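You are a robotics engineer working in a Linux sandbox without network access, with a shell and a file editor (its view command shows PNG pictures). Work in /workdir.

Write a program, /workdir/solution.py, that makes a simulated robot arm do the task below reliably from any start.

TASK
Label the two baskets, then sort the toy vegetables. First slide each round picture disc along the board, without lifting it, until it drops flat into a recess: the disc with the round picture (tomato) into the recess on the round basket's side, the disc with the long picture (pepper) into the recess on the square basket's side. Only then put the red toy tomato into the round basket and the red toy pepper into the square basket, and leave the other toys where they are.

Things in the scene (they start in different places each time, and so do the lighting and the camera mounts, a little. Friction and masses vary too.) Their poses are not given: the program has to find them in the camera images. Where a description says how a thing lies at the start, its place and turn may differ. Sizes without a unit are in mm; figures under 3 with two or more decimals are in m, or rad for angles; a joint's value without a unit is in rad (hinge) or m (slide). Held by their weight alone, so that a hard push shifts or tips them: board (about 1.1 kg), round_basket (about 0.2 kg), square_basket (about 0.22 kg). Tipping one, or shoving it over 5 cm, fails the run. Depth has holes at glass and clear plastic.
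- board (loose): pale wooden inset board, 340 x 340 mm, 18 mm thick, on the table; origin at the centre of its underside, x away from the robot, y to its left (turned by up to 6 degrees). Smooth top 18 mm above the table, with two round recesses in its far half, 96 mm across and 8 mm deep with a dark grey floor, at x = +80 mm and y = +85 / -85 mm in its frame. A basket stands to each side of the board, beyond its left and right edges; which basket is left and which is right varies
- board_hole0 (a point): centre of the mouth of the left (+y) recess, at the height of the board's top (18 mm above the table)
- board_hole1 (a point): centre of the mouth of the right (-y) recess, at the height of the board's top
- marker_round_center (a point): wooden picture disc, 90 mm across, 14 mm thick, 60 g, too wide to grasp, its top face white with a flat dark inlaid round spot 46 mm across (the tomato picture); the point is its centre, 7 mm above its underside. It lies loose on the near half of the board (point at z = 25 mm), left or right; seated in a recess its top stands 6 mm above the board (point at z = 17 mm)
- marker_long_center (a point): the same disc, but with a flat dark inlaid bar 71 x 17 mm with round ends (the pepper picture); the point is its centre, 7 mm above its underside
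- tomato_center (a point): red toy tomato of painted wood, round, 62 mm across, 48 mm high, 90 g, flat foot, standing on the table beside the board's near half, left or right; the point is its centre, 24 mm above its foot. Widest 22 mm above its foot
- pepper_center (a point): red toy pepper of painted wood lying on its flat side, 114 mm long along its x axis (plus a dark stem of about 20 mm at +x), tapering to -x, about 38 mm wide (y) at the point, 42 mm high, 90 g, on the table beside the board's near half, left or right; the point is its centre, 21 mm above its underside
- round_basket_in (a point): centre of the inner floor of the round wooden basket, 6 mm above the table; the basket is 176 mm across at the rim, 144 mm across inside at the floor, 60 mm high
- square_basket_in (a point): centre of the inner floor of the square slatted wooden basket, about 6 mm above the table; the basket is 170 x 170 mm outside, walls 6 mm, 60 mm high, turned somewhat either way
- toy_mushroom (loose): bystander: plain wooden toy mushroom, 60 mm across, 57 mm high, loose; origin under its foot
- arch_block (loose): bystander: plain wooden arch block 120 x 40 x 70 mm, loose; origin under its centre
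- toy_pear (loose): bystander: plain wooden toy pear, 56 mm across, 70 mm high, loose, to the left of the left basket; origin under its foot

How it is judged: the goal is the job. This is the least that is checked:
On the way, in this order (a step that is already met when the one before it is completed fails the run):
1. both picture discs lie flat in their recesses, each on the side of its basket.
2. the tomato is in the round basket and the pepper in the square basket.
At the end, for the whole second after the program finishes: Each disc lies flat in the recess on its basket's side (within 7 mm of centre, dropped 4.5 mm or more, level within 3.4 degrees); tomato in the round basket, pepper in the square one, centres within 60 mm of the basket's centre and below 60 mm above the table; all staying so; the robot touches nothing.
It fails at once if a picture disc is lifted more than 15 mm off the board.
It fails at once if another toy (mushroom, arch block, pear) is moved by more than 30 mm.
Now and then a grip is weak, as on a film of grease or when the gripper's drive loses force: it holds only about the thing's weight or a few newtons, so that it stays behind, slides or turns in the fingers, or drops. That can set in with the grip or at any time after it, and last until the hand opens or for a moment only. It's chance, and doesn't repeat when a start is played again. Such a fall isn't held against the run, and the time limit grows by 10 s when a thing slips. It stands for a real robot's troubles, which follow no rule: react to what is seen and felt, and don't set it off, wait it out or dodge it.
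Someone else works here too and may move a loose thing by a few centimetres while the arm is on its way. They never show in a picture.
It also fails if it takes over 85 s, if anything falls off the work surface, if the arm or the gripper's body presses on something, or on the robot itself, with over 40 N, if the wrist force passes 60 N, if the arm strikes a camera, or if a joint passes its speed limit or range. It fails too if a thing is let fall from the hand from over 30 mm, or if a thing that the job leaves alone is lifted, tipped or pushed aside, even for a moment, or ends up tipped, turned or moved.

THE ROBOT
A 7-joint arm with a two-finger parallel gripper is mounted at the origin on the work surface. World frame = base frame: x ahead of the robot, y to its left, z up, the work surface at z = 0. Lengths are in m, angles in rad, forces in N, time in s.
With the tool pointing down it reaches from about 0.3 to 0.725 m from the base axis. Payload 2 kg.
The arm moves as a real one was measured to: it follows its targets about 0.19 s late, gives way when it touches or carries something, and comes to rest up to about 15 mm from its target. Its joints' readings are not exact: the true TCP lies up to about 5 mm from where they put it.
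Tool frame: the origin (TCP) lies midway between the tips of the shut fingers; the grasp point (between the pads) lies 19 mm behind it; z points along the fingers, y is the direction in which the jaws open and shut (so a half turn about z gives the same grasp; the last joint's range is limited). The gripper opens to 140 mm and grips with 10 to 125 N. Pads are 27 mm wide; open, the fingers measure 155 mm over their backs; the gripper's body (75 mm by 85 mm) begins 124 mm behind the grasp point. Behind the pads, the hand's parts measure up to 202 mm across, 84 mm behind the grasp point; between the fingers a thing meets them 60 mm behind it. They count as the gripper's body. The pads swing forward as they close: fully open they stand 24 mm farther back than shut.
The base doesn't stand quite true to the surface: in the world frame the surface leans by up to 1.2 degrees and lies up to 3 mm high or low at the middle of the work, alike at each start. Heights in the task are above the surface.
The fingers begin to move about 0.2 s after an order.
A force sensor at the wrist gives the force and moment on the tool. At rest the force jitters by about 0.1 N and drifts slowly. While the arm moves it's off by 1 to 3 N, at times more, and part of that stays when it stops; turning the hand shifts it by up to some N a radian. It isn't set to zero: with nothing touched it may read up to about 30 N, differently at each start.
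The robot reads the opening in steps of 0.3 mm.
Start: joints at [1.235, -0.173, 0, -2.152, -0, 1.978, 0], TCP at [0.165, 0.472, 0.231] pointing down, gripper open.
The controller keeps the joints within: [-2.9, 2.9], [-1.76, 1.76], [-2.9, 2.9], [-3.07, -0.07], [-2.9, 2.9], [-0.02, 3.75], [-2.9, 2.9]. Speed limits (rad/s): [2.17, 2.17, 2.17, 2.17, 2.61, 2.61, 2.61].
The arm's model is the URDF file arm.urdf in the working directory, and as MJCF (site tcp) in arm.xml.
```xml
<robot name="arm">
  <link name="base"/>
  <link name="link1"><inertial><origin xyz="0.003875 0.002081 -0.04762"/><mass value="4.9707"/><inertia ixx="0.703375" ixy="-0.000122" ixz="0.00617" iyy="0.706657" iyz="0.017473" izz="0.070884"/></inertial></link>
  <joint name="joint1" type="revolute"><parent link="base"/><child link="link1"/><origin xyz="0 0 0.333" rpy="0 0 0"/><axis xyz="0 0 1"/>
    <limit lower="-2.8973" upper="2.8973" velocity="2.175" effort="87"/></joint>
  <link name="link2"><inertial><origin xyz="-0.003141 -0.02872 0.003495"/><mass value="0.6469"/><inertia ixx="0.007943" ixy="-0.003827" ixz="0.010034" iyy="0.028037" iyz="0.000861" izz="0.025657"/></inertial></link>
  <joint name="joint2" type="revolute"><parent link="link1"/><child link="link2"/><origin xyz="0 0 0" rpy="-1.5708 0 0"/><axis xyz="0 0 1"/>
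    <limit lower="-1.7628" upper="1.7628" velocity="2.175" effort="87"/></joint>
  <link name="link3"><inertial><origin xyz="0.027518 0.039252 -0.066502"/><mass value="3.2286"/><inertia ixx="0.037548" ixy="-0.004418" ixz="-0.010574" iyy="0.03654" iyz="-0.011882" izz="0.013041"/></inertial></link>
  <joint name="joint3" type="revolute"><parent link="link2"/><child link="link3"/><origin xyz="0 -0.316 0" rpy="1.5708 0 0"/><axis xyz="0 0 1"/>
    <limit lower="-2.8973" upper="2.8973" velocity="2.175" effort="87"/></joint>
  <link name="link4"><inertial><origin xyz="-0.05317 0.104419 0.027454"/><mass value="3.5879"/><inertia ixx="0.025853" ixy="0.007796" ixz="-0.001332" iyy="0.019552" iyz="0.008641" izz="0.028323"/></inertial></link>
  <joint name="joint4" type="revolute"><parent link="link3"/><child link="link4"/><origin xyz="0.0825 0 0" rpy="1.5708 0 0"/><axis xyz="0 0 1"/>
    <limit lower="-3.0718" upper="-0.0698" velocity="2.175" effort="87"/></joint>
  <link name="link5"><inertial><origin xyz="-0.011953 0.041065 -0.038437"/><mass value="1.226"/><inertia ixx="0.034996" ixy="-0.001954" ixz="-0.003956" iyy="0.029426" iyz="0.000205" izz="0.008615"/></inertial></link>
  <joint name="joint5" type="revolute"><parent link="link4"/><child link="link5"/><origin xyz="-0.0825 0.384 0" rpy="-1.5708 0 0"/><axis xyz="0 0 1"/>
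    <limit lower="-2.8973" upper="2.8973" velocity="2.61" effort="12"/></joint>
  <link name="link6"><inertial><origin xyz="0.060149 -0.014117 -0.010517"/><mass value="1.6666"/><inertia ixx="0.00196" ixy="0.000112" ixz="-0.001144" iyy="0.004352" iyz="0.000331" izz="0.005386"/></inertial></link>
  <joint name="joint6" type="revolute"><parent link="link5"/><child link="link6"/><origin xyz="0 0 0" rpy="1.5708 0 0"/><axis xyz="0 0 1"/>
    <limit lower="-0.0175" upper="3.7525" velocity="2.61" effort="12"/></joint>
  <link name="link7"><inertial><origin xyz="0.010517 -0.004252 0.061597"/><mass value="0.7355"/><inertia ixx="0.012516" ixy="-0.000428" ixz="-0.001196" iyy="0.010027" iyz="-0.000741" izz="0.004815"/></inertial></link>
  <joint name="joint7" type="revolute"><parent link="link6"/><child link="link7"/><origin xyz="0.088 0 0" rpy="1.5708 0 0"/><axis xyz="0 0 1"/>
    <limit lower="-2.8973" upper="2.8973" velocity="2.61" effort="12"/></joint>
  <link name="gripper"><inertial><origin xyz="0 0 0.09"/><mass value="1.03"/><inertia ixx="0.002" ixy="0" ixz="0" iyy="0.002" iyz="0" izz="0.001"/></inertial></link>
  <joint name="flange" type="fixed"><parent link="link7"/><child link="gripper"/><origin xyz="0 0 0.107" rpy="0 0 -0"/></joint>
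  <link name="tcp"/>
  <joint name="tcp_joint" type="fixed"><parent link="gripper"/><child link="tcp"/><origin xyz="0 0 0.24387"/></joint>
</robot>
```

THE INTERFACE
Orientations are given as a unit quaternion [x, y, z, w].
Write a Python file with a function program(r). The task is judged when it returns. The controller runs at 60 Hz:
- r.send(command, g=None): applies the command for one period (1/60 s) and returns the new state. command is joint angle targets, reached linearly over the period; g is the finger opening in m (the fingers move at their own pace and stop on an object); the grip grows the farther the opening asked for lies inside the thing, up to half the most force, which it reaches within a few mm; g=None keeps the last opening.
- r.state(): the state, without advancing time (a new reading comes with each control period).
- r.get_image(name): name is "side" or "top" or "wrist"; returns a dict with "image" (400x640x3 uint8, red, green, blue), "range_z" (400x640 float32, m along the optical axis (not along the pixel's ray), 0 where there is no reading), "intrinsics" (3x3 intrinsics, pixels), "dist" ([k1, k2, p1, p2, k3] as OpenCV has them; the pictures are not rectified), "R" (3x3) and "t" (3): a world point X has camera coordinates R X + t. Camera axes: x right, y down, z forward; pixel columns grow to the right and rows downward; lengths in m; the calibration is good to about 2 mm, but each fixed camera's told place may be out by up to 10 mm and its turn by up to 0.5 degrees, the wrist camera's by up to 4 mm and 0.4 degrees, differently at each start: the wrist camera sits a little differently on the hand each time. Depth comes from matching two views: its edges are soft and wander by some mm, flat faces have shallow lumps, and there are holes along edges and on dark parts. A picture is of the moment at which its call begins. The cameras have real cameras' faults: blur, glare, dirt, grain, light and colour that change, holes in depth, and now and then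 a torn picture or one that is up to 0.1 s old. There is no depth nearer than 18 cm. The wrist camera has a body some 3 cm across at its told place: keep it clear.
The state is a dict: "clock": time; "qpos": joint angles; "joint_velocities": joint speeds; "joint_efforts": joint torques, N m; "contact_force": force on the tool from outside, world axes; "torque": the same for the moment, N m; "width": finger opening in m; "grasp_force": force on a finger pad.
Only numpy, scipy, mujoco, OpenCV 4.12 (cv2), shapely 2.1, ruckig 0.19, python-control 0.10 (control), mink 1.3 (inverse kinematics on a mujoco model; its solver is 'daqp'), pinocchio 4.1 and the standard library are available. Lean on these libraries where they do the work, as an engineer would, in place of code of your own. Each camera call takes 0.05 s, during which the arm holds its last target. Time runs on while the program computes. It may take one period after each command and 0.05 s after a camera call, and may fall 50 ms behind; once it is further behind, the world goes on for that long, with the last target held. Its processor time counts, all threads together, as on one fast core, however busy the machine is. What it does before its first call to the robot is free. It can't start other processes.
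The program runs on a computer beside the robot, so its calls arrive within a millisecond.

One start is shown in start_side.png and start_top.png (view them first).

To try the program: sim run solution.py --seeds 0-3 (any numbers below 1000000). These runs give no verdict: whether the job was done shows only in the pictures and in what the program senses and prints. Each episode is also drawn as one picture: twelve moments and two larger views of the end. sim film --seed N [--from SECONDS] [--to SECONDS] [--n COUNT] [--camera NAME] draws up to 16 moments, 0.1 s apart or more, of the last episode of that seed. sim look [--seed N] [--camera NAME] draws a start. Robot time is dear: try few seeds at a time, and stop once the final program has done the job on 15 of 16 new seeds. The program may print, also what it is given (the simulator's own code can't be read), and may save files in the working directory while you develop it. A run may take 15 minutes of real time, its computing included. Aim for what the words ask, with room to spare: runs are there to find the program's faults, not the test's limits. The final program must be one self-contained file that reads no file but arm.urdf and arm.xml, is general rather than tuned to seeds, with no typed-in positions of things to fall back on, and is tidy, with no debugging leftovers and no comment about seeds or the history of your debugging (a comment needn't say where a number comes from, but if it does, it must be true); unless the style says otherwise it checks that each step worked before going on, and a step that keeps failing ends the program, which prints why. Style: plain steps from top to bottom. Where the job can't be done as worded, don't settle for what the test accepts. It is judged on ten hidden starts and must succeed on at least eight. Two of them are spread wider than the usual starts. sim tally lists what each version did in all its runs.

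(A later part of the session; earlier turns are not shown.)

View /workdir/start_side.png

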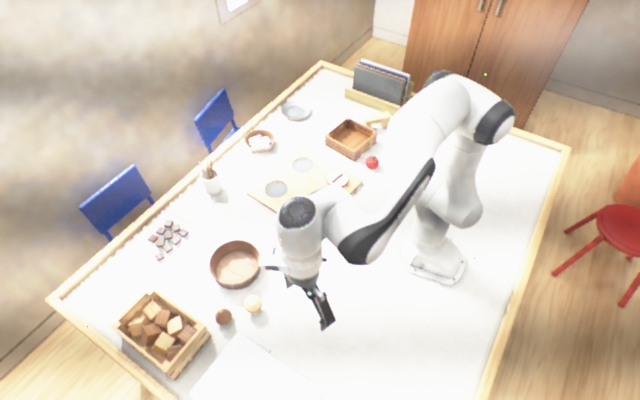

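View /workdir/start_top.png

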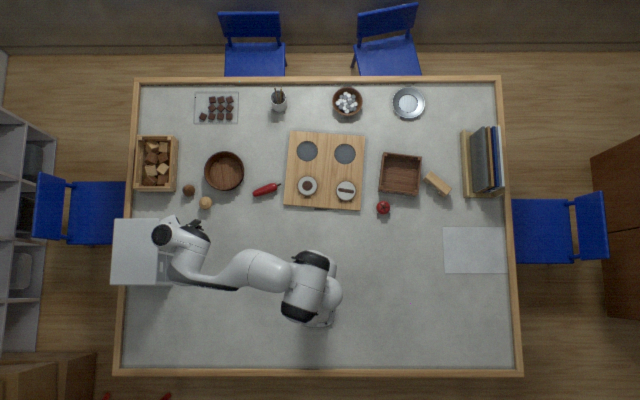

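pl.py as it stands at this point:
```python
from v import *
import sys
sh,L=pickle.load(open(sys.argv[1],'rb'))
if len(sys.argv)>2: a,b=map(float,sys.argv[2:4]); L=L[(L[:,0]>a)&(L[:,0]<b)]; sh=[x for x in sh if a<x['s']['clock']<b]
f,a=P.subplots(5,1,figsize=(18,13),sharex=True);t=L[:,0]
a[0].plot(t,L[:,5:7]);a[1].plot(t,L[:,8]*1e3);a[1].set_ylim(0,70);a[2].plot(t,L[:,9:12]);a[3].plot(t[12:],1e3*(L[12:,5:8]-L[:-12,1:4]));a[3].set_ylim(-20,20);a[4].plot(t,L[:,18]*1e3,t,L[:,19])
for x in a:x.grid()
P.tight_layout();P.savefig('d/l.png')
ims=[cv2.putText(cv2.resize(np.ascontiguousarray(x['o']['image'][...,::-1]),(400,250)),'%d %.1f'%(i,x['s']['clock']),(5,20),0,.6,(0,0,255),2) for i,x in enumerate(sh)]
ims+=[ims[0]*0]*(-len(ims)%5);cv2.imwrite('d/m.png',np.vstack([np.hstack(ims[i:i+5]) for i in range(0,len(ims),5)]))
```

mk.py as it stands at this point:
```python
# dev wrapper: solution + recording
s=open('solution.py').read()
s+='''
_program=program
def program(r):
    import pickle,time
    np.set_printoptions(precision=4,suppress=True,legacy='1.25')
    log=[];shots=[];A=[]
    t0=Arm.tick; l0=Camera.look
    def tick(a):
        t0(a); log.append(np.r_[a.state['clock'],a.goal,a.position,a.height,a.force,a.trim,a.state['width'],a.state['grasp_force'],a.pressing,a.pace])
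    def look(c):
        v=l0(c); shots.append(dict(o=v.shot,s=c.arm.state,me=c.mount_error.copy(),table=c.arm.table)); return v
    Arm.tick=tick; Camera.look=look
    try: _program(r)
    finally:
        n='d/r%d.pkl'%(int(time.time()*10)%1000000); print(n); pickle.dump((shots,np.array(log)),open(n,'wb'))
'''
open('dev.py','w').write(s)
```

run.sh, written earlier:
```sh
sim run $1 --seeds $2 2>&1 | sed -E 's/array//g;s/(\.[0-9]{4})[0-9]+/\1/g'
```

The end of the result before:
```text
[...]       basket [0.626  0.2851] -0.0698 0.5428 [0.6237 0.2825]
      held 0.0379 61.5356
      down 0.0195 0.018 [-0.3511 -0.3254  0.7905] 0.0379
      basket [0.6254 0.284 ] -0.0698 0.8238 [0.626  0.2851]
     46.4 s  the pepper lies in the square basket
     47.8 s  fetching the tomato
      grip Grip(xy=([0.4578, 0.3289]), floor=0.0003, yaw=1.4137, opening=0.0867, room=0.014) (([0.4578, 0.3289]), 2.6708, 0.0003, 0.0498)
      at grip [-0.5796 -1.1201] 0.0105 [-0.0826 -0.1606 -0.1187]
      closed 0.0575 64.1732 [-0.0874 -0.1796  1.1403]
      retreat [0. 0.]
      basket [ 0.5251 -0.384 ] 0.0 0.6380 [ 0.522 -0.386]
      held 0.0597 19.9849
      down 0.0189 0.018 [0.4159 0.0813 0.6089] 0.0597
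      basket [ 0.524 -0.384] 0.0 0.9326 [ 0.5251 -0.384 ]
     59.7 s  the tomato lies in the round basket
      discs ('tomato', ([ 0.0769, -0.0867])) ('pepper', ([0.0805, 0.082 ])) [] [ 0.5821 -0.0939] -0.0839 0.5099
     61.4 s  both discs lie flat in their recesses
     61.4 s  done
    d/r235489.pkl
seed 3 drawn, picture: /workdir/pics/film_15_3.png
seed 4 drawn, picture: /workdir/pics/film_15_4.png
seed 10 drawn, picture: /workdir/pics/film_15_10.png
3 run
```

```bash
cd /workdir; python pl.py d/r235230.pkl 28 60
```

View /workdir/d/m.png

View /workdir/pics/film_15_4.png

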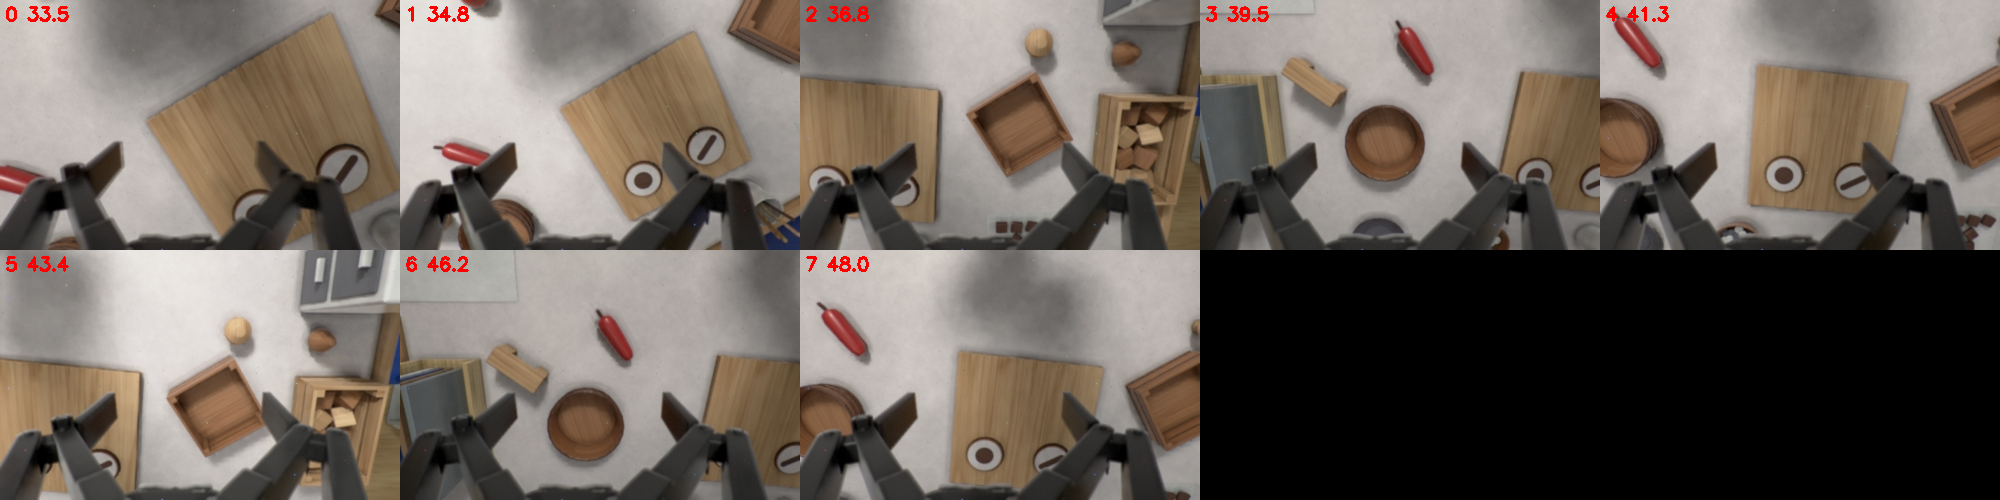

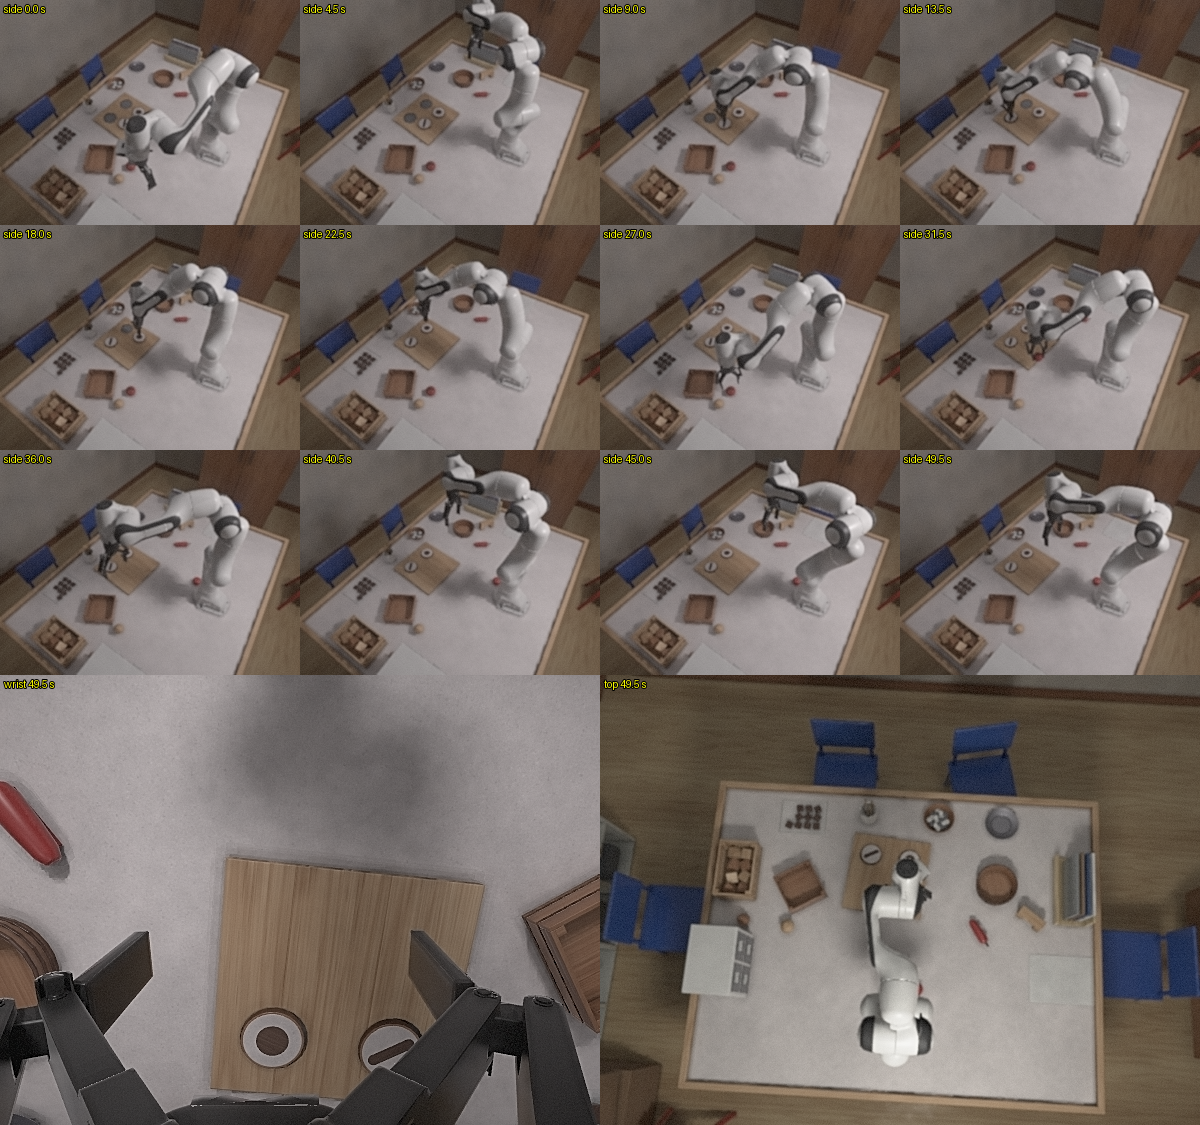

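```bash
cd /workdir; python pl.py d/r235489.pkl 49 60
```

View /workdir/d/l.png

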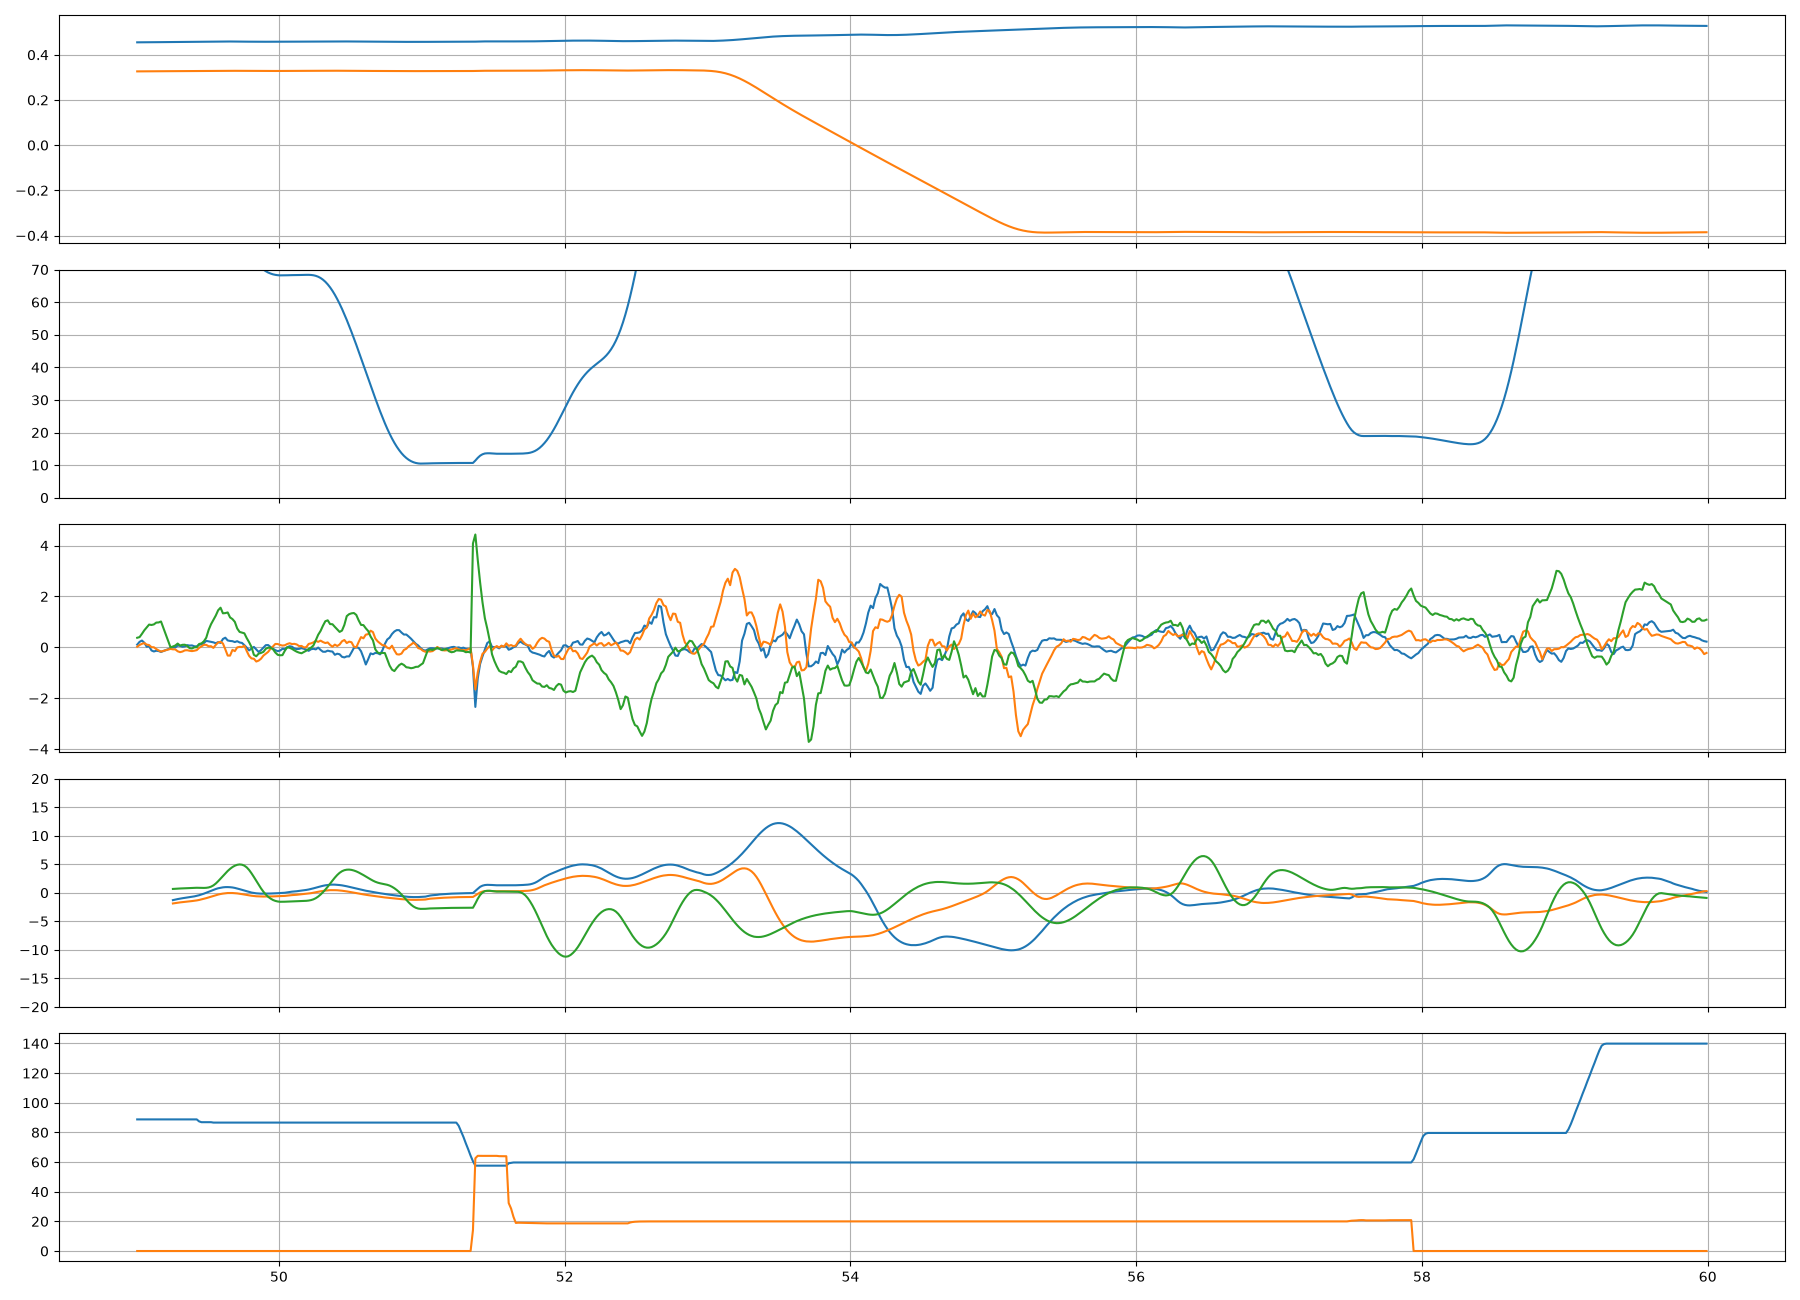

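```bash
cd /workdir; cp solution.py dbg_solution.py; sed -i '/#DBG/d' solution.py; python mk.py
cat > posttail.py <<'E'

_p2=program; _J=[]; _i0=Job.__init__
def _init(j,r): _i0(j,r); _J.append(j)
Job.__init__=_init
_V=[]; _lf=Job.look_from
def _look_from(j,xy,h,yaw):
    v=_lf(j,xy,h,yaw); _V.append(v.height); return v
Job.look_from=_look_from
def program(r):
    _p2(r); j=_J[0]
    j.look_from(np.array([.165,.472]),.25,1.2)
    for x,y in SURVEY_SPOTS[:2]: j.look_from(np.array([x,y]),SURVEY_HEIGHT,0.)
    def blobs(H):
        n,l,st,c=cv2.connectedComponentsWithStats(cv2.morphologyEx((H>.045).astype(np.uint8),cv2.MORPH_OPEN,np.ones((5,5))))
        return [(place_of(c[i][::-1]),round(float(np.nanpercentile(H[l==i],95))*1e3)) for i in range(1,n) if 100<st[i,4]<1500]
    for a,b in ((_V[0],_V[-2]),(_V[1],_V[-1])):
        B=blobs(b)
        print('shift mm:',[(h,p.round(2).tolist(),round(1e3*min(distance(p,q) for q,_ in B),1)) for p,h in blobs(a) if h>53 and abs(p[1])<.62])
E
cat dev.py posttail.py > post.py; sh run.sh post.py 100-105; sed -n '/^class Job/,$p' solution.py
```

```text
seed 100: ran (59.82 s, 0.2 s of it while the program computed)
  peaks (forces smoothed over 0.04 s; joint_speed as a share of its limit): {'wrist_N': 12.46, 'joint_speed': 0.64}
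  printed:
      8.1 s  sliding the tomato disc to its recess
     15.3 s  sliding the pepper disc to its recess
     22.8 s  both discs lie flat in their recesses
     24.4 s  fetching the pepper
     36.8 s  the pepper lies in the square basket
     38.2 s  fetching the tomato
     50.0 s  the tomato lies in the round basket
     51.7 s  both discs lie flat in their recesses
     51.7 s  done
    d/r236604.pkl
    shift mm: [(57, [0.33, 0.46], 0.6), (63, [0.43, 0.3], 37.4), (70, [0.46, 0.5], 1.2), (62, [0.5, 0.42], 6.4), (62, [0.5, 0.26], 17.5)]
    shift mm: [(72, [0.38, -0.54], 0.5), (58, [0.35, -0.32], 107.4), (62, [0.43, -0.26], 5.2), (62, [0.57, -0.26], 3.1), (62, [0.57, -0.41], 1.6)]
seed 101: ran (58.28 s, 0.22 s of it while the program computed)
  peaks (forces smoothed over 0.04 s; joint_speed as a share of its limit): {'wrist_N': 12.06, 'joint_speed': 0.65}
  printed:
      8.1 s  sliding the tomato disc to its recess
     16.5 s  sliding the pepper disc to its recess
     23.9 s  both discs lie flat in their recesses
     25.5 s  fetching the pepper
     35.8 s  the pepper lies in the square basket
     38.4 s  fetching the tomato
     48.4 s  the tomato lies in the round basket
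     50.2 s  both discs lie flat in their recesses
     50.2 s  done
    d/r236576.pkl
    shift mm: [(55, [0.33, 0.3], 177.2), (57, [0.36, 0.47], 0.6), (63, [0.44, 0.49], 10.8), (62, [0.47, 0.37], 26.2), (62, [0.52, 0.53], 77.5), (62, [0.53, 0.37], 29.4)]
    shift mm: [(72, [0.43, -0.53], 1.4), (62, [0.44, -0.43], 2.7), (63, [0.48, -0.29], 1.9), (62, [0.58, -0.47], 107.1)]
seed 102: ran (58.03 s, 0.17 s of it while the program computed)
  peaks (forces smoothed over 0.04 s; joint_speed as a share of its limit): {'wrist_N': 12.73, 'joint_speed': 0.64}; upsets: ['round_basket was moved 26 mm at 11.1 s']
  printed:
      7.7 s  sliding the tomato disc to its recess
     14.6 s  sliding the pepper disc to its recess
     22.1 s  both discs lie flat in their recesses
     23.8 s  fetching the pepper
     34.0 s  the pepper lies in the square basket
     36.7 s  fetching the tomato
     48.1 s  the tomato lies in the round basket
     49.7 s  both discs lie flat in their recesses
     49.7 s  done
    d/r236667.pkl
    shift mm: [(58, [0.4, 0.48], 0.5), (62, [0.43, 0.33], 0.2), (70, [0.48, 0.53], 1.1), (63, [0.5, 0.46], 2.2)]
    shift mm: [(55, [0.29, -0.35], 235.0), (72, [0.4, -0.56], 0.7), (62, [0.49, -0.22], 21.2)]
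seed 103: ran (59.97 s, 0.25 s of it while the program computed)
  peaks (forces smoothed over 0.04 s; joint_speed as a share of its limit): {'wrist_N': 11.68, 'joint_speed': 0.63}; upsets: ['round_basket was moved 18 mm at 24.7 s']
  printed:
      8.1 s  sliding the pepper disc to its recess
     16.5 s  sliding the tomato disc to its recess
     23.8 s  both discs lie flat in their recesses
     25.4 s  fetching the tomato
     35.9 s  the tomato lies in the round basket
     38.7 s  fetching the pepper
     49.5 s  the pepper lies in the square basket
     51.5 s  both discs lie flat in their recesses
     51.5 s  done
    d/r236570.pkl
    shift mm: [(69, [0.32, 0.44], 1.6), (62, [0.4, 0.51], 3.9), (62, [0.46, 0.52], 11.0), (62, [0.51, 0.52], 42.6)]
    shift mm: [(72, [0.29, -0.46], 0.2), (57, [0.35, -0.3], 146.1), (62, [0.4, -0.5], 24.1), (62, [0.48, -0.37], 21.1), (63, [0.5, -0.51], 22.7)]
seed 104: ran (61.55 s, 0.17 s of it while the program computed)
  peaks (forces smoothed over 0.04 s; joint_speed as a share of its limit): {'wrist_N': 12.91, 'joint_speed': 0.63}
  printed:
      8.1 s  sliding the pepper disc to its recess
     16.4 s  sliding the tomato disc to its recess
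     24.1 s  both discs lie flat in their recesses
     25.7 s  fetching the pepper
     37.8 s  the pepper lies in the square basket
     39.4 s  fetching the tomato
     51.4 s  the tomato lies in the round basket
     53.0 s  both discs lie flat in their recesses
     53.0 s  done
    d/r237253.pkl
    shift mm: [(57, [0.38, 0.46], 0.2), (70, [0.44, 0.54], 0.5), (62, [0.47, 0.46], 7.6), (62, [0.49, 0.31], 3.4), (62, [0.62, 0.33], 22.2)]
    shift mm: [(72, [0.4, -0.53], 0.4), (63, [0.49, -0.45], 24.3), (63, [0.54, -0.31], 3.6)]
seed 105: ran (61.11 s, 0.16 s of it while the program computed)
  peaks (forces smoothed over 0.04 s; joint_speed as a share of its limit): {'wrist_N': 12.96, 'joint_speed': 0.63}; upsets: ['round_basket was moved 29 mm at 45.5 s']
  printed:
      8.1 s  sliding the pepper disc to its recess
     15.7 s  sliding the tomato disc to its recess
     23.4 s  both discs lie flat in their recesses
     25.0 s  fetching the pepper
     36.7 s  the pepper lies in the square basket
     38.1 s  fetching the tomato
     50.8 s  the tomato lies in the round basket
     52.8 s  both discs lie flat in their recesses
     52.8 s  done
    d/r237237.pkl
    shift mm: [(58, [0.35, 0.46], 0.7), (70, [0.42, 0.57], 0.5), (62, [0.51, 0.55], 75.6), (63, [0.52, 0.39], 64.7), (63, [0.57, 0.41], 13.9)]
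    shift mm: [(72, [0.41, -0.51], 1.1), (61, [0.53, -0.32], 51.1), (62, [0.54, -0.27], 1.3)]
seed 100 drawn, picture: /workdir/pics/film_21_100.png
seed 101 drawn, picture: /workdir/pics/film_21_101.png
seed 102 drawn, picture: /workdir/pics/film_21_102.png
seed 103 drawn, picture: /workdir/pics/film_21_103.png
seed 104 drawn, picture: /workdir/pics/film_21_104.png
seed 105 drawn, picture: /workdir/pics/film_21_105.png
6 run
class Job:
    """The steps of the job, and what is known of where things are."""

    def __init__(self, robot):
        self.arm = Arm(robot)
        self.camera = Camera(self.arm)
        self.board, self.baskets, self.toys = None, {}, {}

    def say(self, text):
        print(f"{self.arm.state['clock']:5.1f} s  {text}")

    def look_from(self, xy, height, yaw):
        """Go there, staying above everything on the way, and take a picture at rest."""
        arm = self.arm
        if arm.height < HOVER_HEIGHT - 0.015:
            arm.rise(HOVER_HEIGHT)
        arm.opening = OPEN
        arm.move(within_reach(xy, VIEW_REACH), height, yaw)
        arm.settle()
        return self.camera.look()

    def survey(self, wanted):
        """Look over the table for the board, the baskets and the wanted toys."""
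        for shift in (0.0, -0.08):
            left, right, middle = (self.look_from(np.array([x + shift, y]), SURVEY_HEIGHT, 0.0)
                                   for x, y in SURVEY_SPOTS)
            toys = {name: toy.xy for view in (middle, left, right) for name, toy in find_toys(view).items()}
            self.toys.update(toys)
            self.board = find_board(middle.height, self.arm.xy, 0.28)
            sides = [(left, self.board.xy + [0, 0.42]), (right, self.board.xy - [0, 0.42])]
            layouts = [{kind: find_basket(view.height, kind, near, 0.25) for kind, (view, near) in zip(kinds, sides)}
                       for kinds in (("round", "square"), ("square", "round"))]
            self.baskets = max(layouts, key=lambda layout: sum(basket.score for basket in layout.values()))
            missing = [name for name in wanted if name not in toys]
            missing += [f"{kind} basket" for kind, basket in self.baskets.items() if basket.score < 0.35]
            missing += ["board"] * bool(self.board.score < 0.3)
            if not missing:
                return
        raise Failure("cannot find the " + " or the ".join(missing))

    def recess_of(self, name):
        """Where the disc with this toy's picture belongs, in the board's frame."""
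        return RECESS["left" if self.baskets[BASKET_OF[name]].xy[1] > self.board.xy[1] else "right"]

    # The discs

    def inspect_board(self):
        """Both discs' places in the board's frame, and the names of those not yet seated."""
        for attempt in range(TRIES):
            view = self.look_from(self.board.xy + [0.02, 0], BOARD_VIEW_HEIGHT + 0.03 * attempt, self.board.yaw)
            board = find_board(view.height, self.board.xy, 0.07)
            if board.score < 0.35:
                continue
            self.board = board
            places = find_discs(view, board)
            if places is None:
                continue
            discs, loose = {}, []
            for name, xy in places.items():
                discs[name] = (xy - board.xy) @ turn(board.yaw)
                top, tilt = disc_face(view, xy)
                sunk = top < DISC_TOP - 0.0055 and tilt < 0.04
                miss = distance(discs[name], self.recess_of(name))
                if sunk and miss > 2 * RECESS_RADIUS:
                    raise Failure(f"the {name} disc lies in the wrong recess and cannot be slid out")
                if not sunk or miss > 0.007:
                    loose.append(name)
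            return discs, loose
        raise Failure("cannot make out the board and its two discs")

    def press_on_disc(self, xy):
        """Put the shut fingertips on the disc at xy. False if it is no longer there."""
        arm = self.arm
        arm.opening = SHUT
        arm.move(xy, DISC_TOP + 0.030)
        arm.settle(0.005)
        view = self.camera.look()
        disc = find_disc(view, xy, 0.04)
        if disc.score < 0.3 or distance(disc.xy, xy) > 0.008:
            return False
        arm.zero_force()
        arm.move(disc.xy, DISC_TOP + 0.008, speed=MEDIUM)
        if not arm.move(disc.xy, DISC_TOP - 0.030, speed=CREEP, until=lambda: arm.force[2] > 3.0):
            return False
        arm.pressing = True
        arm.wait(0.3)
        if abs(disc_face(view, disc.xy)[0] - DISC_TOP) < 0.0025 and abs(arm.height - DISC_TOP) < 0.007:
            self.camera.mount_error[2] += arm.height - DISC_TOP  # the touch tells how high the camera really sits
        return arm.height > BOARD_TOP + 0.003

    def disc_under_fingers(self):
        """The pressed disc's place relative to the fingertips, or None if they are not well on it."""
        disc = find_disc(self.camera.look(), self.arm.xy, 0.03)
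        offset = disc.xy - self.arm.xy
        return offset if disc.score > 0.25 and np.hypot(*offset) < 0.020 else None

    def drag_disc(self, waypoints, into_recess):
        """Drag the pressed disc through the waypoints, stopping if it drops, jams or is left behind."""
        arm = self.arm
        legs = [(xy, SLIDE, 0.005) for xy in waypoints]
        if into_recess:  # pause short of the recess to take aim, then creep in
            recess = legs.pop()[0]
            approach = recess - (legs[-1][0] if legs else arm.xy)
            if np.hypot(*approach) > 0.04:
                legs.append((recess - 0.025 * approach / np.hypot(*approach), SLIDE, 0.005))
            legs.append((recess, CREEP, 0.001))
        ended = lambda: arm.height < DISC_TOP - 0.0065 or np.hypot(*arm.force[:2]) > 12
        for xy, speed, tolerance in legs:
            offset = self.disc_under_fingers()
            if offset is None or arm.slide(xy - offset, speed, ended) or arm.wait(0.3, ended):
                break
            arm.wait(0.8, lambda: ended() or arm.has_arrived(tolerance))

    def seat_discs(self):
        for strokes in range(2 * TRIES + 1):
            discs, loose = self.inspect_board()
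            if not loose:
                return self.say("both discs lie flat in their recesses")
            if strokes == 2 * TRIES:
                raise Failure(f"the {loose[0]} disc will not drop into its recess")
            name, waypoints, into_recess = next_slide(discs, {n: self.recess_of(n) for n in discs}, loose)
            self.say(f"sliding the {name} disc " + ("to its recess" if into_recess else "out of the way"))
            start, *waypoints = [self.board.xy + turn(self.board.yaw) @ p for p in (discs[name], *waypoints)]
            if self.press_on_disc(start):
                self.drag_disc(waypoints, into_recess)
            else:
                self.say("the disc is not where it was")
            self.arm.pressing = False
            self.arm.halt()

    # The toys

    def inspect_toy(self, name):
        """Look at a toy from above; if it is gone, search from higher up and then everywhere."""
        for attempt in range(TRIES):
            if attempt == 2:
                self.survey([name])
            xy = self.toys[name]
            view = self.look_from(xy, SURVEY_HEIGHT if attempt == 1 else TOY_VIEW_HEIGHT, self.easy_yaw(xy))
            self.update_basket(name, view)
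            toy = find_toys(view).get(name)
            if toy:
                self.toys[name] = toy.xy
                return toy
        raise Failure(f"cannot find the {name}")

    def easy_yaw(self, xy):
        """The yaw nearest to the present one that leaves the wrist well within its range at xy."""
        return np.clip(self.arm.yaw, azimuth(xy) - 1.2, azimuth(xy) + 1.2)

    def update_basket(self, name, view):
        kind = BASKET_OF[name]
        basket = find_basket(view.height, kind, self.baskets[kind].xy, 0.07)
        if basket.score > 0.3:
            self.baskets[kind] = basket
        return basket.score > 0.3

    def pick(self, name, toy):
        """Grip the toy and lift it a little. Returns the grip, or None if this try failed."""
        arm = self.arm
        grip = plan_grip(name, toy, obstacles_round(name, toy, self.camera.world), arm.xy, arm.yaw)
        for _ in range(TRIES):
            arm.opening = grip.opening
            arm.move(grip.xy, grip.floor + HOVER_HEIGHT, grip.yaw)
            arm.settle(0.003)
            toy = find_toys(self.camera.look()).get(name)
            if toy is None:
                return None
            self.toys[name] = toy.xy
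            obstacles = obstacles_round(name, toy, self.camera.world)
            grip = plan_grip(name, toy, obstacles, arm.xy, arm.yaw)
            if is_lined_up(grip, arm.xy, arm.yaw):
                break
        else:
            return None
        if grip.room < -0.004:
            self.say(f"no room for the fingers beside the {name}")
            return None

        arm.zero_force()
        arm.opening = grip.opening
        arm.move(grip.xy, toy.top + 0.020, grip.yaw, MEDIUM)
        arm.settle(min(max(grip.room / 3, 0.0015), 0.004), 0.8)
        if not arm.lower(grip.floor + TIP_HEIGHT, 7.0):
            self.say("the fingers met something on the way down")
            return None
        arm.set_fingers(SHUT)
        if arm.state["width"] < 0.020:
            self.say(f"the fingers missed the {name}")
            arm.set_fingers(grip.opening)
            return None
        retreat = plan_retreat(name, toy, grip, obstacles)
        if retreat.any():
            arm.move(grip.xy + retreat, grip.floor + TIP_HEIGHT + 0.005, speed=SLIDE)
        arm.rise(grip.floor + 0.045, SLIDE)
        return grip

    def place(self, name, grip):
        """Carry the gripped toy to its basket and set it down there. False if it is lost on the way."""
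        arm, kind = self.arm, BASKET_OF[name]
        in_hand = (self.toys[name] - grip.xy) @ turn(grip.yaw)
        release_height = BASKET_FLOOR + TIP_HEIGHT - 0.001
        lost = lambda: arm.state["width"] < 0.015

        def above_basket():
            basket = self.baskets[kind]
            yaw = self.easy_yaw(basket.xy)
            if name == "pepper":  # along a diagonal, where it has the most room
                yaw += (basket.yaw - yaw) % (np.pi / 2) - np.pi / 4
            return within_reach(basket.xy - turn(yaw) @ in_hand, REACH), yaw

        touches = 0
        for attempt in range(TRIES):
            xy, yaw = above_basket()
            if arm.rise(CARRY_HEIGHT, CARRY, lost) or arm.move(xy, CARRY_HEIGHT, yaw, CARRY, lost):
                return False
            arm.settle()
            if lost():
                return False
            if not self.update_basket(name, self.camera.look()) and attempt < TRIES - 1:
                continue
            arm.zero_force()
            xy, yaw = above_basket()
            arm.move(xy, HOVER_HEIGHT, yaw, MEDIUM)
            # After one early touch the basket has been seen anew, so a second one means that the toy
            # has slid or turned in the fingers: a firmer push rights it on the basket's floor.
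            arm.lower(release_height, 15.0 if touches else 7.0)
            if lost():
                return False
            if arm.height < release_height + (0.045 if touches else 0.015):
                arm.set_fingers(max(arm.state["width"] + 0.020, grip.opening - 0.010))
                return True
            touches += 1
            self.say(f"the {name} touched something above the basket's floor")
        raise Failure(f"cannot lower the {name} into its basket")

    def sort_toy(self, name):
        for attempt in range(TRIES + 2):
            toy = self.inspect_toy(name)
            if distance(toy.xy, self.baskets[BASKET_OF[name]].xy) < 0.054 and toy.top < 0.075:
                return self.say(f"the {name} lies in the {BASKET_OF[name]} basket")
            if attempt > TRIES:
                raise Failure(f"cannot get the {name} into its basket")
            if distance(within_reach(toy.xy, REACH), toy.xy) > 0.001:
                raise Failure(f"the {name} lies out of reach")
            self.say(f"fetching the {name}")
            grip = self.pick(name, toy)
            if grip is None:
                continue
            if not self.place(name, grip):
                self.say(f"the {name} slipped out of the fingers")
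                self.arm.settle()
            self.toys[name] = self.arm.xy


def program(r):
    job = Job(r)
    try:
        job.camera.calibrate()
        job.survey(BASKET_OF)
        job.seat_discs()
        for name in sorted(BASKET_OF, key=lambda n: distance(job.toys[n], job.arm.xy)):
            job.sort_toy(name)
        if job.arm.state["clock"] < 78:
            job.seat_discs()  # a last look: nothing should have disturbed them
        job.say("done")
    except Failure as failure:
        job.say(f"giving up: {failure}")
```

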